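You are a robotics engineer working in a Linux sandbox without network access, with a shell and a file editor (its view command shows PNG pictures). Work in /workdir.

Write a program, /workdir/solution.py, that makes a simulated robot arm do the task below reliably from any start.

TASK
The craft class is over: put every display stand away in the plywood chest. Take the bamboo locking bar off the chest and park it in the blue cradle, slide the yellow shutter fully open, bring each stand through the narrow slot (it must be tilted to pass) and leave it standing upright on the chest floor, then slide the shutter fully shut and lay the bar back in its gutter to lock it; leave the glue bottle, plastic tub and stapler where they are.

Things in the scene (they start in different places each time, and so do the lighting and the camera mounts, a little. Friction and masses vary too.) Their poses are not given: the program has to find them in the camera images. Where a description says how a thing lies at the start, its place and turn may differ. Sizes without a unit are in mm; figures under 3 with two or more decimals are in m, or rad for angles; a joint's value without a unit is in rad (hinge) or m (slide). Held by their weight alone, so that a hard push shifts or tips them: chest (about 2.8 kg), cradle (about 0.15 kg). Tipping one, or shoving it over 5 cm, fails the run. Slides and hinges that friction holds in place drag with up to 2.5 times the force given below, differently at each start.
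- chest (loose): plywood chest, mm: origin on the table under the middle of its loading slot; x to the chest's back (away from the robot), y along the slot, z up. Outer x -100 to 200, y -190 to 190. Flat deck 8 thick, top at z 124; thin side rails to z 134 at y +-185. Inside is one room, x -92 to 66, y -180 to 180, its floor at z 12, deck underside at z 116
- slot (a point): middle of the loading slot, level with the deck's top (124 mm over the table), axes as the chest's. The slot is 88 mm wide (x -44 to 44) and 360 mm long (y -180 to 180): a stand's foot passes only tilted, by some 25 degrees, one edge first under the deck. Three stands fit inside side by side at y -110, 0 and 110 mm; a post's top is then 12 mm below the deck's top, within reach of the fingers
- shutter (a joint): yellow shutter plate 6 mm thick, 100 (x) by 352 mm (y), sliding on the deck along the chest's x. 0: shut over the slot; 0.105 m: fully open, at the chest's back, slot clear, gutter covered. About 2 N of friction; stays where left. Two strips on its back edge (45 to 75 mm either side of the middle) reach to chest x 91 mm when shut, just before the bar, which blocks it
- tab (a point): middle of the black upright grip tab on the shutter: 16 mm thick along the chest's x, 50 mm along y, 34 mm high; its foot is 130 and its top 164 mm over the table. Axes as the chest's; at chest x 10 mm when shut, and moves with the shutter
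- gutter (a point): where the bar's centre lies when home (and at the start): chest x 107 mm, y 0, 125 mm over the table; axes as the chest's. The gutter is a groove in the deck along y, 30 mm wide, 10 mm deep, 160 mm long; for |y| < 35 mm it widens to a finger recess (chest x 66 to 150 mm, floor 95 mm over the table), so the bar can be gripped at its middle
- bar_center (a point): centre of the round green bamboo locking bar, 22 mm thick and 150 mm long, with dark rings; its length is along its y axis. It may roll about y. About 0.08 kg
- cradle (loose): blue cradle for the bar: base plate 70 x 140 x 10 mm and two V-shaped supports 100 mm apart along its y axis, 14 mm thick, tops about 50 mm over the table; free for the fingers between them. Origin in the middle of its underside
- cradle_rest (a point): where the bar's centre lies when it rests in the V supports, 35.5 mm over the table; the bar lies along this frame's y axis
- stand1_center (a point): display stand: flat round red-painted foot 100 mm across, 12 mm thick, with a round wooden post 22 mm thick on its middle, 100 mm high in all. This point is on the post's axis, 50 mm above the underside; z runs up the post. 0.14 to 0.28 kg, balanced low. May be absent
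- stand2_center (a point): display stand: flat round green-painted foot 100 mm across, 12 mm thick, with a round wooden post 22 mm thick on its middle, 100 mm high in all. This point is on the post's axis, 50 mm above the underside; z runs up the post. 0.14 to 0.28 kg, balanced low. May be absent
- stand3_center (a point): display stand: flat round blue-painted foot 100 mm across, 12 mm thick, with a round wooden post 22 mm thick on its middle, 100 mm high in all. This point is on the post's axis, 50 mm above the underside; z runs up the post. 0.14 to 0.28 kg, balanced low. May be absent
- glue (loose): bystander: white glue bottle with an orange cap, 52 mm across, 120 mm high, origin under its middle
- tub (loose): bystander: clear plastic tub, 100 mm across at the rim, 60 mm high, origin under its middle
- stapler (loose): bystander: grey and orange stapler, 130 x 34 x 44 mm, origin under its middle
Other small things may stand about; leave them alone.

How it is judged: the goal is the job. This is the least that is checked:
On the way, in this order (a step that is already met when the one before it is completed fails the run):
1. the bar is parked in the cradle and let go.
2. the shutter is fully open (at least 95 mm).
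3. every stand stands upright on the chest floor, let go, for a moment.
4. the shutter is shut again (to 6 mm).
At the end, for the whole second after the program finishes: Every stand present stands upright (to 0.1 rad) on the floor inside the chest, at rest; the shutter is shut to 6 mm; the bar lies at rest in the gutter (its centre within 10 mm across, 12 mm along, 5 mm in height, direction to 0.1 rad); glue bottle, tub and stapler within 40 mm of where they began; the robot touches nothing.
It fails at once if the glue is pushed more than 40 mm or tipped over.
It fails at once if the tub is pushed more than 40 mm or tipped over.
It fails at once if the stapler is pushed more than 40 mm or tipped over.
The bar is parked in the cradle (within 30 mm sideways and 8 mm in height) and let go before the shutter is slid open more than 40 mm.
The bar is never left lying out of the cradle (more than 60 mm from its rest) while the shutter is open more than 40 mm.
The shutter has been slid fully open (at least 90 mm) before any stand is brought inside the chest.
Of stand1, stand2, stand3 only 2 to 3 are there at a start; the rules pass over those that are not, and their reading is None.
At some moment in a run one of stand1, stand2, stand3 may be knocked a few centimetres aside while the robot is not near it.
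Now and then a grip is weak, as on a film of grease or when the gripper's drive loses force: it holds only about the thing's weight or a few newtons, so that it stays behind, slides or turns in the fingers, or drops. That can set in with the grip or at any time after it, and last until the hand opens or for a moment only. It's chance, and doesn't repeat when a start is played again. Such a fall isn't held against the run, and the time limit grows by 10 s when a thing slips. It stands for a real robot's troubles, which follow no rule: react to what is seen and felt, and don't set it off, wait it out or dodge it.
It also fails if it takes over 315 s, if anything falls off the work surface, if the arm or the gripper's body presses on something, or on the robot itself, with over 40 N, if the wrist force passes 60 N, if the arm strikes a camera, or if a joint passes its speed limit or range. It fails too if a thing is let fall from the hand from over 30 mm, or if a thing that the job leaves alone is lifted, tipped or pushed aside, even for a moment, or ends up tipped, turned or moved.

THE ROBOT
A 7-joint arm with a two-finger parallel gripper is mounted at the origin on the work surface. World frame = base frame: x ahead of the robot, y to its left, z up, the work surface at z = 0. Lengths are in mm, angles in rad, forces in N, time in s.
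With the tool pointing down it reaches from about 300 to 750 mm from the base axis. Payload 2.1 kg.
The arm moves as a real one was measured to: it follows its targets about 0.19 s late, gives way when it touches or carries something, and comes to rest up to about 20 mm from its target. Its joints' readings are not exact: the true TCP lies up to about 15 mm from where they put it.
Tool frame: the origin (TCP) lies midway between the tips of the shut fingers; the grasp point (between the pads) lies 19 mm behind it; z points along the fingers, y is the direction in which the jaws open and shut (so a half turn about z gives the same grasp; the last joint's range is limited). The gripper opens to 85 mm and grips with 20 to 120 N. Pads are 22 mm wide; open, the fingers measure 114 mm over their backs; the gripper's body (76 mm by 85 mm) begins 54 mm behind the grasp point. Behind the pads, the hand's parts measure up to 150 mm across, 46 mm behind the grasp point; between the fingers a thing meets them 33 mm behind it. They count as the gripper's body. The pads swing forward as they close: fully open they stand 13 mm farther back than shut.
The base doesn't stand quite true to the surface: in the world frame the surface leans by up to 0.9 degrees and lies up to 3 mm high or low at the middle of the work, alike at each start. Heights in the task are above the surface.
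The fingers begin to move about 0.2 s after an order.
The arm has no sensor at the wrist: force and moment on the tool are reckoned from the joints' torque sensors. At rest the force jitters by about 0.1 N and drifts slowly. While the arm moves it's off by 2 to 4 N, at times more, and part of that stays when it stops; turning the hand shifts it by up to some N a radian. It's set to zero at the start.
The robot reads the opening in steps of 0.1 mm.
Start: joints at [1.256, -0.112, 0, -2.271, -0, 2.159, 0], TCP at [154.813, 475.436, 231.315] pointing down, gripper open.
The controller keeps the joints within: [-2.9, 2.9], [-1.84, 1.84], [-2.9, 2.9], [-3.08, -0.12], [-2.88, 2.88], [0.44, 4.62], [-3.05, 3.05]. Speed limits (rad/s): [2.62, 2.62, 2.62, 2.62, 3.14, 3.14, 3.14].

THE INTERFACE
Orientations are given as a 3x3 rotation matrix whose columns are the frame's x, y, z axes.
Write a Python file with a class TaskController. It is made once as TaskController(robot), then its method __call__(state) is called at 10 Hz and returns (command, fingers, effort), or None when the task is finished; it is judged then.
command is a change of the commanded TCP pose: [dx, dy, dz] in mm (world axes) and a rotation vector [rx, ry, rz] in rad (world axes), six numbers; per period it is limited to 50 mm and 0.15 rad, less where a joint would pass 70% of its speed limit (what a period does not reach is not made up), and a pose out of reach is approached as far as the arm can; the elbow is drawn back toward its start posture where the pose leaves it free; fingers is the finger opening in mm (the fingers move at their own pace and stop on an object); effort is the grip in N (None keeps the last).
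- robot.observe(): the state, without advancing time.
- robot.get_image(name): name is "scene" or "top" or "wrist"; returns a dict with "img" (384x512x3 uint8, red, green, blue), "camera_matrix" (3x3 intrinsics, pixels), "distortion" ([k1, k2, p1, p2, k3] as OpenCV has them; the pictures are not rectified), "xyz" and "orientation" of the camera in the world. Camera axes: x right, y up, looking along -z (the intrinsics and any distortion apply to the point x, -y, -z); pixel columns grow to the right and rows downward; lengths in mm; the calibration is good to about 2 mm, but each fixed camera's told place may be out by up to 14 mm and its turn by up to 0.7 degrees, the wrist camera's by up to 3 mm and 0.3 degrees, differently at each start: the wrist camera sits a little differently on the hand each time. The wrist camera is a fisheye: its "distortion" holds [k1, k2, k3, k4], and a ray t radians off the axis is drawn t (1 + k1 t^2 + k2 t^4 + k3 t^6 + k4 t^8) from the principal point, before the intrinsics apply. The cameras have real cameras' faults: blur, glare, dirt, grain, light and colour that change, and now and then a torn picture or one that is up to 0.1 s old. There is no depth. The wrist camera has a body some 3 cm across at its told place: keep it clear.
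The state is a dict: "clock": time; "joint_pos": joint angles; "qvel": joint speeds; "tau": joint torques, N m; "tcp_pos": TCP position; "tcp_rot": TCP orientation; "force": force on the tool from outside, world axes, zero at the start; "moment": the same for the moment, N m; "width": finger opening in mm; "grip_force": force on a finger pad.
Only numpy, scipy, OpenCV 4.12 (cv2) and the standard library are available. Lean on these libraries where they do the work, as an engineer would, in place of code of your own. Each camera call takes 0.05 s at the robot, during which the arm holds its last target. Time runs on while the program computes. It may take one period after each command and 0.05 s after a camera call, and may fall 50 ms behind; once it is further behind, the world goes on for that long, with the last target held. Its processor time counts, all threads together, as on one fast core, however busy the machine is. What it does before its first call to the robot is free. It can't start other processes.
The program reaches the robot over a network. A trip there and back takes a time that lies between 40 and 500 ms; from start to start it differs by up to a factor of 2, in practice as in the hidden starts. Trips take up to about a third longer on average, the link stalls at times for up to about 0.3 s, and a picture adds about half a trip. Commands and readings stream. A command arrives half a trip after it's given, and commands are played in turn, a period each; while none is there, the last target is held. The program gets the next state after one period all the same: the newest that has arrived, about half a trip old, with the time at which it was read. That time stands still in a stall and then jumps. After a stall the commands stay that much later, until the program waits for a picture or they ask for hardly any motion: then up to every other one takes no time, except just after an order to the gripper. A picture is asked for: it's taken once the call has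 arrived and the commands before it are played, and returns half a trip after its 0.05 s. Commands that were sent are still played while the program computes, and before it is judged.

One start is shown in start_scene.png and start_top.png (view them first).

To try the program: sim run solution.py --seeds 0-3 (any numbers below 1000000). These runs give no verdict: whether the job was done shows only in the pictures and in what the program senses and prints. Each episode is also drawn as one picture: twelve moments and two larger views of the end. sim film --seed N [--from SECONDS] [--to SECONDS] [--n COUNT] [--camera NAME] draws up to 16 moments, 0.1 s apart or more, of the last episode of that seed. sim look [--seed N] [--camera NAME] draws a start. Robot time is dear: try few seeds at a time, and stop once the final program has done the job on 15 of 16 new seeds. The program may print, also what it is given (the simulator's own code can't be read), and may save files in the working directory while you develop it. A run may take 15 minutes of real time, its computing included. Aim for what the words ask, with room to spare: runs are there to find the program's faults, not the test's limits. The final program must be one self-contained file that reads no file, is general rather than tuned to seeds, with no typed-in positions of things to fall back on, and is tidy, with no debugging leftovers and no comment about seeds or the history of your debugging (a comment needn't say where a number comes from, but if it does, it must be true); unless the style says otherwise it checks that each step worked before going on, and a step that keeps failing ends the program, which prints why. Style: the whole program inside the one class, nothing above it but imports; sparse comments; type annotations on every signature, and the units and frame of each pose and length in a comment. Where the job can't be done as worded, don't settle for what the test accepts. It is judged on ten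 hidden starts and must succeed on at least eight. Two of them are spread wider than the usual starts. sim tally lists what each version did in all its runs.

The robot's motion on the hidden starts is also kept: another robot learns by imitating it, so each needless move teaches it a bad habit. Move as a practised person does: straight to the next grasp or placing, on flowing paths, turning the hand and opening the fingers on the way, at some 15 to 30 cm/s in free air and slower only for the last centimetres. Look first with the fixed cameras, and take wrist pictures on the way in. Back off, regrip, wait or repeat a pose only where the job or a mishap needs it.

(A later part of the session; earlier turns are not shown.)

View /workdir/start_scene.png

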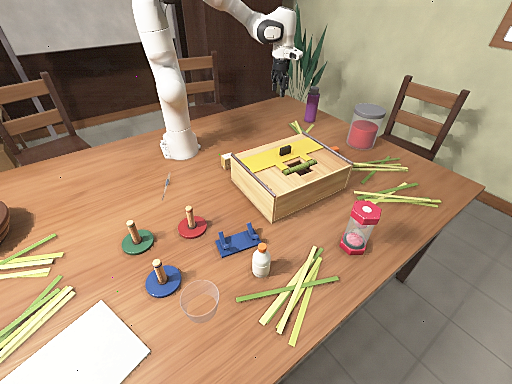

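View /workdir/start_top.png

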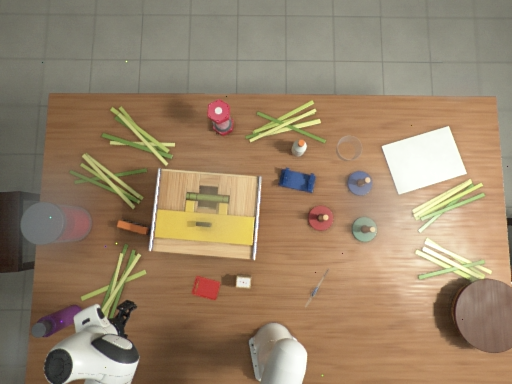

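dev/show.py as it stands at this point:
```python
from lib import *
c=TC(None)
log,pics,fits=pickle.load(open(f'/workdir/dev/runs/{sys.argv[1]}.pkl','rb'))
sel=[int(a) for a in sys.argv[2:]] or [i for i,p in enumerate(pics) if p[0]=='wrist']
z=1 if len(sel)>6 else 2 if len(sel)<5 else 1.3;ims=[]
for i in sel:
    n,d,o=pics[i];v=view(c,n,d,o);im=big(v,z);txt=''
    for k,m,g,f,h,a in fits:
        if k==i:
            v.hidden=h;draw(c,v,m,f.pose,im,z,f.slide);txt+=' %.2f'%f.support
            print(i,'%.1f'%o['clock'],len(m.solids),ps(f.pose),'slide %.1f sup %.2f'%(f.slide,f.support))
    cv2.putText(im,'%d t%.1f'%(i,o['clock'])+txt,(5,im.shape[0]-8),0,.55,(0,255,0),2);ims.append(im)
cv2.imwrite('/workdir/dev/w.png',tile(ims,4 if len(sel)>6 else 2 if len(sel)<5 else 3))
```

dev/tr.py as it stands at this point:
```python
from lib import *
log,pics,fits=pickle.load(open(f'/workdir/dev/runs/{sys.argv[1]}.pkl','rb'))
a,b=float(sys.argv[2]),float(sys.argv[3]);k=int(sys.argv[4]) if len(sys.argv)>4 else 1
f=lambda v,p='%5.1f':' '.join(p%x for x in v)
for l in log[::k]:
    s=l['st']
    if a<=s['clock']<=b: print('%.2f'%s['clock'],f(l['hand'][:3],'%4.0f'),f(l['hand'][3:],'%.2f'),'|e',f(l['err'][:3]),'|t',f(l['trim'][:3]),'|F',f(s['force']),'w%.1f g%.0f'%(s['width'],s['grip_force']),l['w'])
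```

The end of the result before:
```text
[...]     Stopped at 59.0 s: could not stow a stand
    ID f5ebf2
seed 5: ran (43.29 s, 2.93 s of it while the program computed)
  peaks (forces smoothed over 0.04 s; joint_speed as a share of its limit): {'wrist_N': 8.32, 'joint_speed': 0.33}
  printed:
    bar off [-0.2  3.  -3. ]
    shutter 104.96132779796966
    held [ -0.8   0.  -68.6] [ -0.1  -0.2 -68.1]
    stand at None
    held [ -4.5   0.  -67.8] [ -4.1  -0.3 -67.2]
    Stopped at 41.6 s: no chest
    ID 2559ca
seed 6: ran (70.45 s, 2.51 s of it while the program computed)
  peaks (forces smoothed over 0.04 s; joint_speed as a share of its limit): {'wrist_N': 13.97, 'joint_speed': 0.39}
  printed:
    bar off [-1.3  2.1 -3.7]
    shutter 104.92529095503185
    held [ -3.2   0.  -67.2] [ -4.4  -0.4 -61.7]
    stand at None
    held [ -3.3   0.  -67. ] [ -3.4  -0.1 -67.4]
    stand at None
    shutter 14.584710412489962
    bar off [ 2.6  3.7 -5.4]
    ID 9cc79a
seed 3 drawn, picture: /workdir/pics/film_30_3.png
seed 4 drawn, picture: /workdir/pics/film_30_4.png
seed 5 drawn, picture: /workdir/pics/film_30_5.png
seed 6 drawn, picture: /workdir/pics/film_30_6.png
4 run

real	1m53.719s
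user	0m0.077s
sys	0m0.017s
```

```bash
cd /workdir/dev; python3 show.py 4; cp w.png w4.png; python3 show.py 5; cp w.png w5.png; python3 show.py 3; python3 tr.py 4 50 56; python3 tr.py 3 29 36 2; python3 tr.py 3 66 74 2
```

View /workdir/dev/w.png

View /workdir/dev/w5.png

View /workdir/pics/film_30_4.png

```text
2 5.3 11 [499.1 168.   -0.4] [-7.4 -2.3 -1.1] slide 0.7 sup 0.90
2 5.3 11 [498.8 168.4  -0.2] [-7.5 -1.8 -1.1] slide 0.5 sup 0.83
2 5.3 1 [601.6 156.8 126.8] [-7.7 -1.8 -1.1] slide 0.0 sup 1.00
3 9.9 1 [ 686.8 -125.6  170.5] [15.7 -0.2 -0.4] slide 0.0 sup 0.98
3 9.9 5 [ 715.5 -143.2    4.3] [10.  -1.8 -1.9] slide 0.0 sup 1.00
4 12.6 1 [ 712.9 -140.    36.9] [10.  -1.9 -1.7] slide 0.0 sup 1.00
5 18.9 10 [497.8 170.1  -1.5] [-7.2 -1.7 -0.8] slide -0.0 sup 0.82
6 21.6 2 [ 559.6 -181.2    3.2] [-7.2  0.   0. ] slide 0.0 sup 0.77
7 27.3 2 [525.5 275.8 168.2] [ -6.8 -31.1  -0.9] slide 0.0 sup 1.00
7 27.3 10 [495.7 183.3   1.1] [-6.7 -1.1  0.8] slide 3.2 sup 0.65
8 31.7 10 [494.7 175.9   0.1] [-7.  -1.9  0.3] slide -2.5 sup 0.55
8 31.7 2 [499.4 298.8  12.2] [-6.7 -1.1  0.8] slide 0.0 sup 0.46
9 35.1 2 [ 409.6 -238.1    0.9] [-7.  0.  0.] slide 0.0 sup 0.89
10 40.8 2 [501.2 165.2 174.1] [ -6.6 -31.6  -1.5] slide 0.0 sup 0.98
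10 40.8 10 [501.3 182.5   2.5] [-6.8 -1.6  0.5] slide 6.5 sup 0.63
11 45.2 10 [496.  172.2   1.5] [-7.1 -1.7 -0.3] slide -0.8 sup 0.61
11 45.2 2 [492.8 188.3   9.9] [-6.8 -1.6  0.5] slide 0.0 sup 0.54
12 49.4 2 [ 546.1 -448.4    6.1] [-7.1  0.   0. ] slide 0.0 sup 0.76
13 57.0 2 [ 549.8 -417.3    9.8] [-7.1  0.   0. ] slide 0.0 sup 0.00
13 57.0 2 [ 632.9 -529.5    7.8] [-7.1  0.   0. ] slide 0.0 sup 0.19
14 58.1 2 [ 550.5 -405.7    6.5] [-7.1  0.   0. ] slide 0.0 sup 0.00
14 58.1 2 [ 634.5 -532.4    3.8] [-7.1  0.   0. ] slide 0.0 sup 0.22
15 59.2 2 [ 548.8 -419.9   10.2] [-7.1  0.   0. ] slide 0.0 sup 0.00
15 59.2 2 [ 635.4 -532.9    0.2] [-7.1  0.   0. ] slide 0.0 sup 0.16
2 5.2 11 [479.2 103.2   0.5] [-5.  -1.6 -1.3] slide 0.2 sup 0.83
2 5.2 11 [478.9 102.9   0.6] [-4.9 -1.4 -1.4] slide 0.4 sup 0.80
2 5.2 1 [582.9  96.7 127.5] [-4.9 -1.4 -1.4] slide 0.0 sup 0.98
3 10.2 1 [ 585.1 -271.   174.6] [ 6.4  0.3 -0.5] slide 0.0 sup 0.98
3 10.2 5 [ 602.8 -291.6    6.6] [ 2.8 -1.1 -1.7] slide 0.0 sup 1.00
4 13.0 1 [ 601.9 -287.7   39. ] [ 2.8 -1.1 -1.6] slide 0.0 sup 1.00
5 19.5 10 [478.  105.2   0.1] [-4.7 -1.4 -1.1] slide -0.0 sup 0.78
6 22.2 2 [ 427.1 -189.4    4. ] [-4.8  0.   0. ] slide 0.0 sup 0.82
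7 28.1 2 [498.5 213.1 171.6] [ -4.2 -31.1  -1.4] slide 0.0 sup 0.97
7 28.1 10 [475.8 119.7   2.4] [-4.2 -1.2  0.7] slide 2.5 sup 0.53
8 32.6 10 [472.2 112.1   2. ] [-4.8 -1.3 -0.5] slide -1.6 sup 0.46
8 32.6 2 [490.6 237.9  24.2] [-4.2 -1.2  0.7] slide 0.0 sup 0.24
9 36.2 2 [ 440.8 -326.2    4.6] [-4.2  0.   0. ] slide 0.0 sup 0.89
10 41.8 2 [487.4 113.1 174.2] [ -4.1 -30.   -0.7] slide 0.0 sup 0.97
10 41.8 10 [478.2 114.    6.3] [-4.1 -1.3  0.7] slide -1.1 sup 0.49
2 4.7 11 [406.6 264.7   1.6] [-0.6 -2.  -0.9] slide 0.3 sup 0.95
2 4.7 11 [406.2 264.6   1.8] [-0.7 -1.6 -1.1] slide 0.4 sup 0.79
2 4.7 1 [509.8 265.8 128.9] [-0.7 -1.6 -1.1] slide 0.0 sup 1.00
3 9.6 1 [528.7 -99.7 175.8] [0.9 0.1 0. ] slide 0.0 sup 1.00
3 9.6 5 [ 549.2 -105.9    5.7] [-4.7 -2.  -0.6] slide 0.0 sup 1.00
4 12.3 1 [ 546.6 -104.3   39.5] [-3.5 -2.  -0.6] slide 0.0 sup 1.00
5 18.8 10 [404.9 266.1   0.9] [-0.4 -1.6 -0.5] slide -0.1 sup 0.78
6 22.0 2 [ 373.7 -241.9    6.4] [-0.4  0.   0. ] slide 0.0 sup 0.80
7 28.3 2 [418.6 370.2 174.4] [ -0.4 -31.7  -1.1] slide 0.0 sup 1.00
7 28.3 10 [403.3 277.8   1.4] [-0.1 -1.8  1. ] slide 0.5 sup 0.66
8 32.9 10 [399.7 270.7   1.7] [-0.4 -1.6  0.4] slide 0.8 sup 0.54
8 32.9 2 [395.5 400.8  14.6] [-0.1 -1.8  1. ] slide 0.0 sup 0.49
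9 37.5 2 [ 593.4 -316.8    4.1] [-0.4  0.   0. ] slide 0.0 sup 0.09
9 37.5 2 [ 616.7 -257.8    5.6] [-0.4  0.   0. ] slide 0.0 sup 0.72
10 45.1 2 [411.3 262.1 178.3] [ -0.6 -31.5  -1.4] slide 0.0 sup 0.97
10 45.1 10 [401.6 274.5   8.3] [ 0.3 -1.3  1.1] slide 5.1 sup 0.73
11 49.5 10 [403.6 269.7   3. ] [-0.5 -1.7  0.3] slide -3.6 sup 0.53
11 49.5 2 [387.7 279.7  18.2] [ 0.3 -1.3  1.1] slide 0.0 sup 0.27
12 53.8 2 [ 453.9 -419.8    8.2] [-0.5  0.   0. ] slide 0.0 sup 0.79
13 59.9 2 [411.4 148.2 178.7] [ -0.2 -31.   -1.4] slide 0.0 sup 0.96
13 59.9 10 [408.5 274.    4.8] [ 0.3 -1.1  1. ] slide 5.2 sup 0.60
14 64.5 10 [406.8 268.5   0.9] [-0.4 -1.6  0.1] slide -3.6 sup 0.45
14 64.5 2 [401.8 162.7  13.5] [ 0.3 -1.1  1. ] slide 0.0 sup 0.50
15 71.0 10 [408.4 267.4   4. ] [-0.6 -1.7 -0.3] slide 15.2 sup 0.82
16 73.8 1 [ 548.8 -107.7   40.5] [-3.7 -2.  -0.6] slide 0.0 sup 1.00
17 79.2 1 [506.7 272.9 178.2] [-0.3 -0.2 -0. ] slide 0.0 sup 0.98
17 79.2 10 [409.9 266.8   1.3] [-0.6 -1.8 -0.8] slide -0.1 sup 0.81
18 82.5 1 [515.1 266.6 125.1] [-0.7 -1.8 -0.7] slide 0.0 sup 1.00
50.02  546 -448  109 -0.12 0.00 |e   0.8  -7.3  -4.3 |t   3.9  -6.3   1.8 |F   2.2   4.0   2.3 w53.9 g0 stow/move
50.12  546 -448   97 -0.12 0.00 |e   3.0  -7.6  -4.8 |t   4.2  -6.9   1.7 |F   2.2   2.7   1.7 w53.9 g0 stow/move
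50.22  546 -448   88 -0.12 0.00 |e   4.0  -6.9  -4.3 |t   4.5  -7.4   1.7 |F   1.2   2.5   1.0 w53.9 g0 stow/move
50.32  546 -448   81 -0.12 0.00 |e   4.1  -5.9  -2.7 |t   4.8  -7.8   1.6 |F   1.0   3.4   0.0 w53.9 g0 stow/move
50.42  546 -448   76 -0.12 0.00 |e   3.7  -4.9  -0.6 |t   5.2  -8.3   1.6 |F   1.9   3.5  -1.8 w53.9 g0 stow/move
50.52  546 -448   73 -0.12 0.00 |e   3.0  -4.2   1.0 |t   5.5  -8.7   1.6 |F   2.3   3.0  -1.2 w53.9 g0 stow/move
50.62  546 -448   72 -0.12 0.00 |e   2.1  -3.5   1.8 |t   5.7  -9.1   1.7 |F   2.8   4.1  -1.4 w53.9 g0 stow/move
50.72  546 -448   72 -0.12 0.00 |e   1.2  -2.8   1.8 |t   5.9  -9.5   1.8 |F   2.2   3.8  -1.5 w53.9 g0 stow/move
50.82  546 -448   72 -0.12 0.00 |e   0.6  -2.1   1.3 |t   6.0  -9.8   1.9 |F   2.5   3.2  -1.7 w53.9 g0 stow/settle
50.92  546 -448   72 -0.12 0.00 |e   0.1  -1.3   0.5 |t   6.0  -9.8   1.9 |F   2.7   3.3  -1.9 w53.9 g0 stow/grip
51.02  546 -448   72 -0.12 0.00 |e  -0.3  -0.6  -0.3 |t   6.0  -9.8   1.9 |F   3.1   3.1  -1.7 w53.9 g0 stow/grip
51.12  546 -448   72 -0.12 0.00 |e  -0.5  -0.1  -0.6 |t   6.0  -9.8   1.9 |F   3.5   3.3  -2.0 w53.9 g0 stow/grip
51.22  546 -448   72 -0.12 0.00 |e  -0.5   0.2  -0.6 |t   6.0  -9.8   1.9 |F   3.6   3.6  -2.3 w49.4 g0 stow/grip
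51.32  546 -448   72 -0.12 0.00 |e  -0.5   0.2  -0.6 |t   6.0  -9.8   1.9 |F   3.2   5.3   0.3 w34.5 g1 stow/grip
51.42  546 -448   72 -0.12 0.00 |e  -1.3   0.3  -1.2 |t   6.0  -9.8   1.9 |F   0.9   2.5   7.2 w20.5 g79 stow/grip
51.52  546 -448   73 -0.12 0.00 |e  -2.3   1.8  -2.9 |t   5.6  -9.5   1.4 |F   2.9   3.4  -3.2 w20.0 g97 stow/move
51.62  546 -448   78 -0.12 0.00 |e  -2.0   2.1  -2.1 |t   5.3  -9.2   1.1 |F   3.0   3.5   0.2 w20.0 g97 stow/move
51.72  546 -448   89 -0.12 0.00 |e  -2.0   2.1  -1.8 |t   5.0  -8.9   0.8 |F   3.4   3.2  -1.1 w21.2 g33 stow/move
51.82  546 -448  106 -0.12 0.00 |e  -2.0   2.1  -0.4 |t   4.7  -8.6   0.8 |F   3.4   2.8  -1.6 w21.2 g32 stow/move
51.92  546 -448  126 -0.12 0.00 |e  -2.3   2.2   3.6 |t   4.4  -8.2   1.0 |F   3.2   3.5  -3.5 w21.2 g32 stow/move
52.02  546 -448  148 -0.12 0.00 |e  -3.5   3.0  10.4 |t   4.0  -7.9   1.3 |F   3.0   3.5  -4.6 w21.2 g32 stow/move
52.12  546 -448  169 -0.12 0.00 |e  -5.1   4.0  16.6 |t   3.6  -7.6   1.5 |F   2.5   2.9  -5.3 w21.2 g32 stow/move
52.22  546 -448  191 -0.12 0.00 |e  -6.3   4.6  18.8 |t   3.2  -7.3   1.6 |F   2.4   4.0  -4.9 w21.2 g32 stow/move
52.32  546 -446  211 -0.12 0.00 |e  -7.1   4.9  17.0 |t   2.8  -7.0   1.7 |F   2.1   2.1  -3.3 w21.2 g32 stow/move
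52.42  545 -439  226 -0.12 0.01 |e  -7.2   4.7  13.2 |t   2.4  -6.8   1.8 |F   3.3   3.1  -3.3 w21.2 g32 stow/move
52.52  542 -424  236 -0.12 0.03 |e  -6.7   4.5   9.6 |t   2.1  -6.5   1.8 |F   2.3   2.1  -3.6 w21.2 g32 stow/move
52.62  539 -403  240 -0.12 0.05 |e  -6.4   5.0   7.1 |t   1.8  -6.3   1.9 |F   2.4   1.8  -1.7 w21.2 g32 stow/move
52.72  535 -378  241 -0.12 0.08 |e  -7.4   7.1   5.6 |t   1.3  -6.1   1.9 |F   1.8   0.3  -0.3 w21.2 g32 stow/move
52.82  531 -351  241 -0.12 0.11 |e -10.5  11.4   4.2 |t   0.7  -5.9   2.0 |F   3.1   1.2   0.2 w21.2 g32 stow/move
52.92  527 -324  241 -0.12 0.13 |e -11.9  14.6   3.8 |t   0.1  -5.8   2.0 |F   2.2   1.8  -1.9 w21.2 g32 stow/move
53.02  522 -298  241 -0.12 0.16 |e -14.4  17.6   3.9 |t  -0.5  -5.7   2.2 |F   1.3   0.6  -1.4 w21.2 g32 stow/move
53.12  518 -271  241 -0.12 0.19 |e -16.9  18.4   4.5 |t  -1.0  -5.7   2.4 |F   2.3   1.3  -3.4 w21.2 g32 stow/move
53.22  514 -244  241 -0.12 0.22 |e -18.4  16.9   5.2 |t  -1.5  -5.6   2.6 |F   1.7   2.5  -2.1 w21.2 g32 stow/move
53.32  510 -218  241 -0.12 0.25 |e -18.7  14.1   5.6 |t  -2.0  -5.6   2.7 |F   2.5   3.2  -0.2 w21.2 g32 stow/move
53.42  506 -191  241 -0.12 0.28 |e -17.6  11.6   5.6 |t  -2.5  -5.5   2.9 |F   3.5   1.9  -0.9 w21.2 g32 stow/move
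53.52  502 -164  241 -0.12 0.31 |e -15.7   9.7   5.5 |t  -3.0  -5.5   3.1 |F   2.3   3.0   0.3 w21.2 g32 stow/move
53.62  497 -137  241 -0.12 0.33 |e -13.7   8.2   5.4 |t  -3.4  -5.5   3.3 |F   2.1   3.8  -1.3 w21.2 g31 stow/move
53.72  493 -111  240 -0.12 0.36 |e -11.9   6.8   5.4 |t  -3.7  -5.5   3.5 |F   0.7   3.6  -3.7 w21.2 g26 stow/move
53.82  489  -84  240 -0.12 0.39 |e -10.4   5.5   5.3 |t  -4.0  -5.4   3.7 |F   1.6   3.7  -3.3 w20.5 g27 stow/move
53.92  489  -84  240 -0.12 0.39 |e  -9.5   4.2   4.5 |t  -4.0  -5.4   3.7 |F   2.0   2.6  -0.0 w7.4 g0 stow/release
54.02  489  -84  240 -0.12 0.39 |e  -8.7   3.2   3.0 |t  -4.0  -5.4   3.7 |F   1.3   1.9  -1.4 w0.0 g0 stow/release
54.12  489  -84  240 -0.12 0.39 |e  -6.1  -1.5   2.1 |t  -4.0  -5.4   3.7 |F   0.6   4.9  -1.5 w0.0 g0 stow/release
54.22  489  -84  240 -0.12 0.39 |e  -1.1  -3.3   1.7 |t  -4.0  -5.4   3.7 |F   0.7   5.9  -0.8 w4.7 g0 stow/release
54.32  489  -84  240 -0.12 0.39 |e   3.1  -0.9   1.1 |t  -4.0  -5.4   3.7 |F   0.9   3.6  -0.9 w19.6 g0 stow/release
54.42  489  -84  240 -0.12 0.39 |e   5.2   1.1   0.8 |t  -4.0  -5.4   3.7 |F   1.3   3.8  -1.0 w34.5 g0 stow/release
54.52  489  -86  240 -0.12 0.39 |e   5.8   3.2   0.9 |t  -3.1  -5.0   3.8 |F   1.4   3.8  -1.2 w49.5 g0 stow/move
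54.62  490  -91  239 -0.12 0.38 |e   6.0   4.3   0.9 |t  -2.2  -4.3   4.0 |F   1.5   3.8  -1.1 w53.9 g0 stow/move
54.72  493 -104  236 -0.12 0.37 |e   6.0   4.1   0.6 |t  -1.3  -3.7   4.1 |F   1.3   4.4  -0.8 w53.9 g0 stow/move
54.82  496 -125  232 -0.12 0.35 |e   6.0   2.7  -0.2 |t  -0.4  -3.4   4.0 |F   1.3   4.6  -0.6 w53.9 g0 stow/move
54.92  501 -149  226 -0.12 0.32 |e   7.2   0.0  -1.6 |t   0.5  -3.4   3.8 |F   0.2   5.1  -0.3 w53.9 g0 stow/move
55.02  506 -175  221 -0.12 0.29 |e  10.2  -3.2  -2.6 |t   1.4  -3.4   3.6 |F   0.5   6.1  -0.4 w53.9 g0 stow/move
55.12  510 -201  215 -0.12 0.27 |e  12.2  -6.1  -4.4 |t   2.1  -3.5   3.4 |F   2.1   5.9  -1.0 w53.9 g0 stow/move
55.22  515 -227  210 -0.12 0.24 |e  12.2  -8.4  -6.3 |t   2.5  -3.5   3.2 |F   0.4   5.2   0.1 w53.9 g0 stow/move
55.32  520 -253  204 -0.12 0.21 |e  11.9  -9.7  -7.1 |t   2.9  -3.6   3.0 |F   1.0   4.1  -0.8 w53.9 g0 stow/move
55.42  525 -279  198 -0.12 0.18 |e  11.3  -9.8  -7.2 |t   3.2  -3.6   2.8 |F   0.9   4.4  -1.1 w53.9 g0 stow/move
55.52  529 -305  193 -0.12 0.16 |e  10.6  -9.5  -6.9 |t   3.4  -3.6   2.6 |F   1.2   3.6  -0.1 w53.9 g0 stow/move
55.62  534 -331  187 -0.12 0.13 |e   9.9  -9.4  -6.5 |t   3.7  -3.7   2.5 |F   1.2   3.4   0.7 w53.9 g0 stow/move
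55.72  539 -357  182 -0.12 0.10 |e   9.3  -9.8  -6.1 |t   4.0  -3.7   2.3 |F   1.5   3.4  -0.8 w53.9 g0 stow/move
55.82  544 -383  176 -0.12 0.07 |e   8.8 -10.4  -6.0 |t   4.2  -3.7   2.2 |F   0.6   4.8   0.2 w53.9 g0 stow/move
55.92  548 -408  171 -0.12 0.05 |e   8.3 -11.1  -6.0 |t   4.4  -3.8   2.1 |F   2.8   4.3   1.4 w53.9 g0 stow/move
29.04  389  388  207 -0.00 0.55 |e   0.1   6.0  -2.4 |t   7.9   6.6   8.3 |F   0.4  -3.1  -2.8 w19.8 g98 stow/move
29.24  388  389  197 -0.00 0.55 |e  -0.4   4.5  -3.4 |t   7.8   7.8   7.9 |F  -0.5  -1.9  -3.6 w19.8 g98 stow/move
29.44  383  390  187 -0.00 0.55 |e  -0.5   3.2  -2.8 |t   7.7   8.7   7.6 |F   0.3  -1.5  -2.6 w19.8 g98 stow/move
29.64  375  390  180 -0.00 0.54 |e  -1.3   1.8  -2.3 |t   7.4   9.3   7.4 |F   1.1  -1.4  -3.0 w19.8 g98 stow/move
29.84  368  390  174 -0.00 0.50 |e  -3.0  -1.3  -4.0 |t   7.0   9.2   6.9 |F   0.8  -1.0  -2.2 w19.8 g98 stow/move
30.04  365  390  169 -0.00 0.42 |e  -4.2  -3.5  -5.5 |t   6.4   8.3   6.1 |F   1.4  -0.7  -1.4 w19.8 g98 stow/move
30.24  367  390  166 -0.00 0.32 |e  -5.2  -4.2  -5.4 |t   5.4   7.2   5.0 |F   0.9  -1.3  -1.8 w19.8 g98 stow/move
30.44  373  391  162 -0.00 0.22 |e  -3.1   0.1  -3.9 |t   4.4   6.9   4.1 |F   0.7  -2.1  -3.5 w19.8 g98 stow/move
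30.64  381  391  156 -0.00 0.12 |e  -3.1   2.7  -4.9 |t   3.7   7.6   3.0 |F  -0.9  -1.2  -4.1 w19.8 g98 stow/move
30.84  389  391  149 -0.00 0.05 |e  -2.3   3.9  -5.2 |t   3.2   8.6   1.8 |F  -1.1  -1.5  -2.6 w19.8 g98 stow/move
31.04  394  391  136 -0.00 0.01 |e  -1.2   3.6  -4.2 |t   3.0   9.6   1.0 |F  -0.3  -1.4  -2.7 w19.8 g98 stow/move
31.24  396  391  112 -0.00 0.00 |e  -1.2   2.0  -2.4 |t   2.8  10.3   0.7 |F   0.1  -2.4  -3.2 w19.8 g98 stow/move
31.44  396  392   92 -0.00 0.00 |e  -1.3  -0.3  -2.7 |t   2.5  10.3   0.5 |F   0.8  -1.6  -3.0 w19.8 g98 stow/move
31.64  397  392   82 -0.00 0.00 |e   3.8  -0.5  -2.1 |t   3.0  10.2   0.5 |F  -0.1  -2.9  -3.6 w19.8 g98 stow/move
31.84  397  392   79 -0.00 0.00 |e   7.1  -1.8   1.2 |t   4.4   9.9   0.5 |F  -0.6  -2.8  -3.7 w19.8 g98 stow/move
32.04  397  392   79 -0.00 0.00 |e   4.4  -3.9   0.3 |t   4.4   9.9   0.5 |F  -0.1  -1.5  -1.4 w19.8 g98 stow/settle
32.24  397  392   79 -0.00 0.00 |e   0.2  -6.3  -1.3 |t   4.4   9.9   0.5 |F  -1.4  -2.7   2.8 w19.8 g98 stow/release
32.44  397  392   79 -0.00 0.00 |e  -1.7  -7.4  -1.5 |t   4.4   9.9   0.5 |F  -1.6  -1.7  -1.0 w20.5 g64 stow/release
32.64  397  392   79 -0.00 0.00 |e  -3.8  -3.4   1.8 |t   3.9   9.4   0.7 |F  -1.3  -3.6   0.5 w43.9 g0 stow/look/settle
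33.10  397  392   85 -0.00 0.00 |e  -4.7  -3.1   2.0 |t   2.5   8.5   1.4 |F  -0.8  -4.0   0.8 w44.0 g0 stow/move
33.30  397  392  113 -0.00 0.00 |e  -4.5  -3.1   3.5 |t   1.1   7.5   2.2 |F  -0.4  -3.0  -0.7 w44.0 g0 stow/move
33.50  397  390  153 -0.00 0.00 |e  -3.5  -6.7  11.4 |t   0.1   6.2   2.9 |F  -1.0  -2.6  -4.0 w44.0 g0 stow/move
33.70  404  372  180 -0.00 0.00 |e  -3.3 -10.5  17.7 |t  -0.4   4.7   3.2 |F  -0.9  -0.4  -4.6 w44.0 g0 stow/move
33.90  419  328  184 -0.00 0.00 |e  -3.3 -12.7  11.6 |t  -0.8   3.6   3.4 |F  -0.8  -0.3  -1.8 w44.0 g0 stow/move
34.10  437  277  183 -0.00 0.00 |e  -3.1 -18.3   0.8 |t  -1.0   3.2   3.5 |F   0.7   0.6  -1.6 w44.0 g0 stow/move
34.30  454  226  181 -0.00 0.00 |e  -4.7 -19.4  -1.1 |t  -1.2   3.0   3.4 |F   0.8  -0.1  -2.2 w44.0 g0 stow/move
34.50  472  175  179 -0.00 0.00 |e  -4.9 -14.0   1.9 |t  -1.4   2.9   3.5 |F   0.6  -0.5  -3.7 w44.0 g0 stow/move
34.70  489  124  177 -0.00 0.00 |e  -3.3 -11.1   2.0 |t  -1.5   2.8   3.7 |F   1.0  -1.4  -1.7 w44.0 g0 stow/move
34.90  507   72  175 -0.00 0.00 |e  -0.4  -9.9   0.6 |t  -1.5   2.8   3.7 |F   0.6  -1.7  -2.2 w44.0 g0 stow/move
35.10  524   21  174 -0.00 0.00 |e   2.3  -9.0  -0.8 |t  -1.5   2.7   3.7 |F  -0.4  -0.7  -1.3 w44.0 g0 stow/move
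35.30  542  -30  172 -0.00 0.00 |e   7.7  -8.3  -3.3 |t  -1.3   2.7   3.5 |F  -1.3  -1.4  -0.9 w44.0 g0 stow/move
35.50  560  -81  170 -0.00 0.00 |e  14.6  -9.1  -4.8 |t  -0.8   2.6   3.2 |F  -1.4  -1.9  -1.4 w44.0 g0 stow/move
35.70  577 -132  168 -0.01 0.00 |e  16.7 -11.1  -5.7 |t  -0.3   2.5   2.8 |F   0.6  -2.1   0.6 w44.0 g0 stow/move
35.90  595 -183  166 -0.01 0.00 |e  15.4 -12.5  -5.2 |t   0.2   2.4   2.4 |F   0.0  -1.1  -1.8 w44.0 g0 stow/move
66.02  464  215  198 0.77 0.00 |e   3.7   2.5  -3.3 |t   4.2   1.5   1.0 |F   0.7  -2.7  -1.2 w44.0 g0 slide/move
66.22  482  230  198 0.99 0.00 |e   6.9   1.3  -2.7 |t   4.5   1.5   0.4 |F  -2.1  -1.9  -2.2 w44.0 g0 slide/move
66.42  499  246  198 1.21 0.00 |e   6.9   1.1  -1.0 |t   4.8   1.6   0.1 |F  -0.2   0.2  -2.5 w44.0 g0 slide/move
66.62  516  261  197 1.42 0.00 |e   6.7   1.0  -0.1 |t   5.1   1.7   0.1 |F  -1.5  -1.6  -0.0 w44.0 g0 slide/move
66.82  527  270  186 1.55 0.00 |e   6.5   0.8  -0.1 |t   5.4   1.7   0.1 |F  -0.2  -1.4  -2.2 w44.0 g0 slide/move
67.02  529  272  167 1.58 0.00 |e   4.8  -0.3  -1.8 |t   5.8   1.7  -0.1 |F   0.6  -1.1  -0.7 w44.0 g0 slide/move
67.22  529  272  154 1.58 0.00 |e   3.6  -1.1  -2.9 |t   6.2   1.6  -0.3 |F   0.4  -0.2  -1.0 w44.0 g0 slide/move
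67.42  529  272  149 1.58 0.00 |e   3.9  -0.3  -0.8 |t   7.1   1.5  -0.4 |F  -0.6  -1.8  -1.2 w44.0 g0 slide/move
67.62  529  272  148 1.58 0.00 |e   2.5  -0.5   1.9 |t   7.9   1.4  -0.3 |F  -1.2  -0.9  -1.8 w44.0 g0 slide/move
67.82  529  272  148 1.58 0.00 |e   1.3  -0.6   2.3 |t   8.1   1.3  -0.0 |F  -1.5  -0.9  -2.0 w44.0 g0 slide/grip
68.02  529  272  148 1.58 0.00 |e   0.3  -1.0   1.7 |t   8.1   1.3  -0.0 |F  -1.6  -0.6  -1.8 w44.0 g0 slide/grip
68.22  529  272  148 1.58 0.00 |e   4.6  -1.1   0.9 |t   8.1   1.3  -0.0 |F -11.4  -4.4   5.1 w29.6 g6 slide/grip
68.42  528  272  148 1.58 0.00 |e   8.5  -1.7  -0.1 |t   9.4   1.0  -0.0 |F  -8.3  -1.5   4.3 w15.9 g31 slide/move
68.62  519  272  148 1.58 0.00 |e   8.4  -1.7  -0.1 |t  12.0   0.5  -0.1 |F  -8.3  -1.5   4.3 w15.9 g31 slide/move
68.82  496  272  148 1.58 0.00 |e   5.0  -1.8  -0.2 |t  13.5  -0.0  -0.1 |F  -8.0  -1.8   3.9 w15.9 g31 slide/move
69.02  470  272  147 1.58 0.00 |e  -8.4  -2.0  -0.4 |t  13.3  -0.5  -0.2 |F  -1.5  -1.8   2.9 w15.6 g29 slide/move
69.22  445  272  147 1.58 0.00 |e -29.1  -2.6  -0.7 |t  12.5  -1.0  -0.3 |F   5.7  -2.7   1.9 w15.5 g30 slide/move
69.42  426  272  146 1.58 0.00 |e -35.0  -2.7  -1.1 |t  11.7  -1.4  -0.5 |F   5.6  -0.3   2.2 w15.4 g30 slide/move
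69.62  415  272  146 1.58 0.00 |e -32.8  -2.5  -1.5 |t  10.7  -1.9  -0.7 |F   5.3   0.1   1.1 w15.4 g30 slide/move
69.82  412  272  146 1.58 0.00 |e -28.8  -2.4  -1.8 |t   9.1  -2.4  -1.1 |F   3.9   0.7   0.6 w15.4 g30 slide/move
70.02  412  272  146 1.58 0.00 |e -25.0  -2.3  -1.9 |t   5.6  -3.1  -1.7 |F   3.8   2.1   0.2 w15.4 g30 slide/settle
70.22  412  272  146 1.58 0.00 |e -22.2  -2.2  -1.9 |t   2.8  -3.4  -1.9 |F   4.7   1.5   0.2 w15.4 g30 slide/release
70.42  412  272  146 1.58 0.00 |e -19.3  -2.2  -1.9 |t   2.8  -3.4  -1.9 |F   4.7   1.2   0.8 w15.4 g30 slide/release
70.62  412  272  146 1.58 0.00 |e -13.3  -0.3   1.7 |t   2.8  -3.4  -1.9 |F   0.5   0.1  -1.8 w30.0 g0 slide/release
70.82  412  272  147 1.58 0.00 |e  -6.8   2.7   7.5 |t   0.4  -2.7   0.1 |F  -0.5  -0.1  -1.7 w44.0 g0 move_bar/move
71.28  412  271  162 1.58 0.00 |e  -6.2   2.7   6.2 |t  -1.4  -1.9   1.9 |F   0.2  -0.8  -2.0 w44.0 g0 move_bar/move
71.47  417  258  186 1.57 0.00 |e  -6.3   1.4   8.5 |t  -3.2  -1.4   3.4 |F  -0.7  -0.9  -2.3 w44.0 g0 move_bar/move
71.67  431  220  192 1.57 0.00 |e  -3.0  -1.0  12.2 |t  -4.1  -1.4   4.0 |F  -1.0   0.1  -2.3 w44.0 g0 move_bar/move
71.88  449  170  186 1.56 0.00 |e   1.4  -7.0   5.4 |t  -4.1  -1.6   4.4 |F  -1.9   1.0  -1.3 w44.0 g0 move_bar/move
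72.08  468  120  180 1.55 0.00 |e   0.8 -11.1  -3.6 |t  -4.0  -1.7   4.2 |F  -1.7  -0.0  -1.0 w44.0 g0 move_bar/move
72.28  487   69  174 1.54 0.00 |e   2.4  -6.1  -4.0 |t  -4.0  -1.8   3.9 |F  -1.4   0.6  -1.7 w44.0 g0 move_bar/move
72.47  505   19  168 1.53 0.00 |e   8.3  -4.1  -6.0 |t  -3.8  -1.8   3.6 |F  -1.3   0.6   0.2 w44.0 g0 move_bar/move
72.67  524  -31  162 1.52 0.00 |e  15.7  -6.2  -5.8 |t  -3.4  -1.8   3.2 |F  -0.6  -0.5  -2.2 w44.0 g0 move_bar/move
72.88  540  -75  156 1.51 0.00 |e  18.5  -8.2  -6.3 |t  -2.8  -1.9   2.9 |F  -0.4  -0.5   0.3 w44.0 g0 move_bar/move
73.08  547  -93  154 1.51 0.00 |e  19.1  -6.8  -6.5 |t  -2.2  -2.0   2.4 |F   1.0  -1.4  -3.0 w44.0 g0 move_bar/move
73.28  547  -94  154 1.51 0.00 |e  17.3  -1.9  -5.0 |t  -1.1  -2.0   1.9 |F  -1.2  -2.8  -1.5 w44.0 g0 move_bar/move
73.47  547  -94  154 1.51 0.00 |e  13.5   2.5  -1.9 |t   1.4  -1.8   1.3 |F  -1.1  -2.7  -2.3 w44.0 g0 move_bar/look/settle
73.86  547  -95  150 1.51 0.00 |e   8.2  -0.7  -0.8 |t   4.4  -1.6   1.0 |F  -1.1  -1.4  -1.8 w44.0 g0 move_bar/move
```

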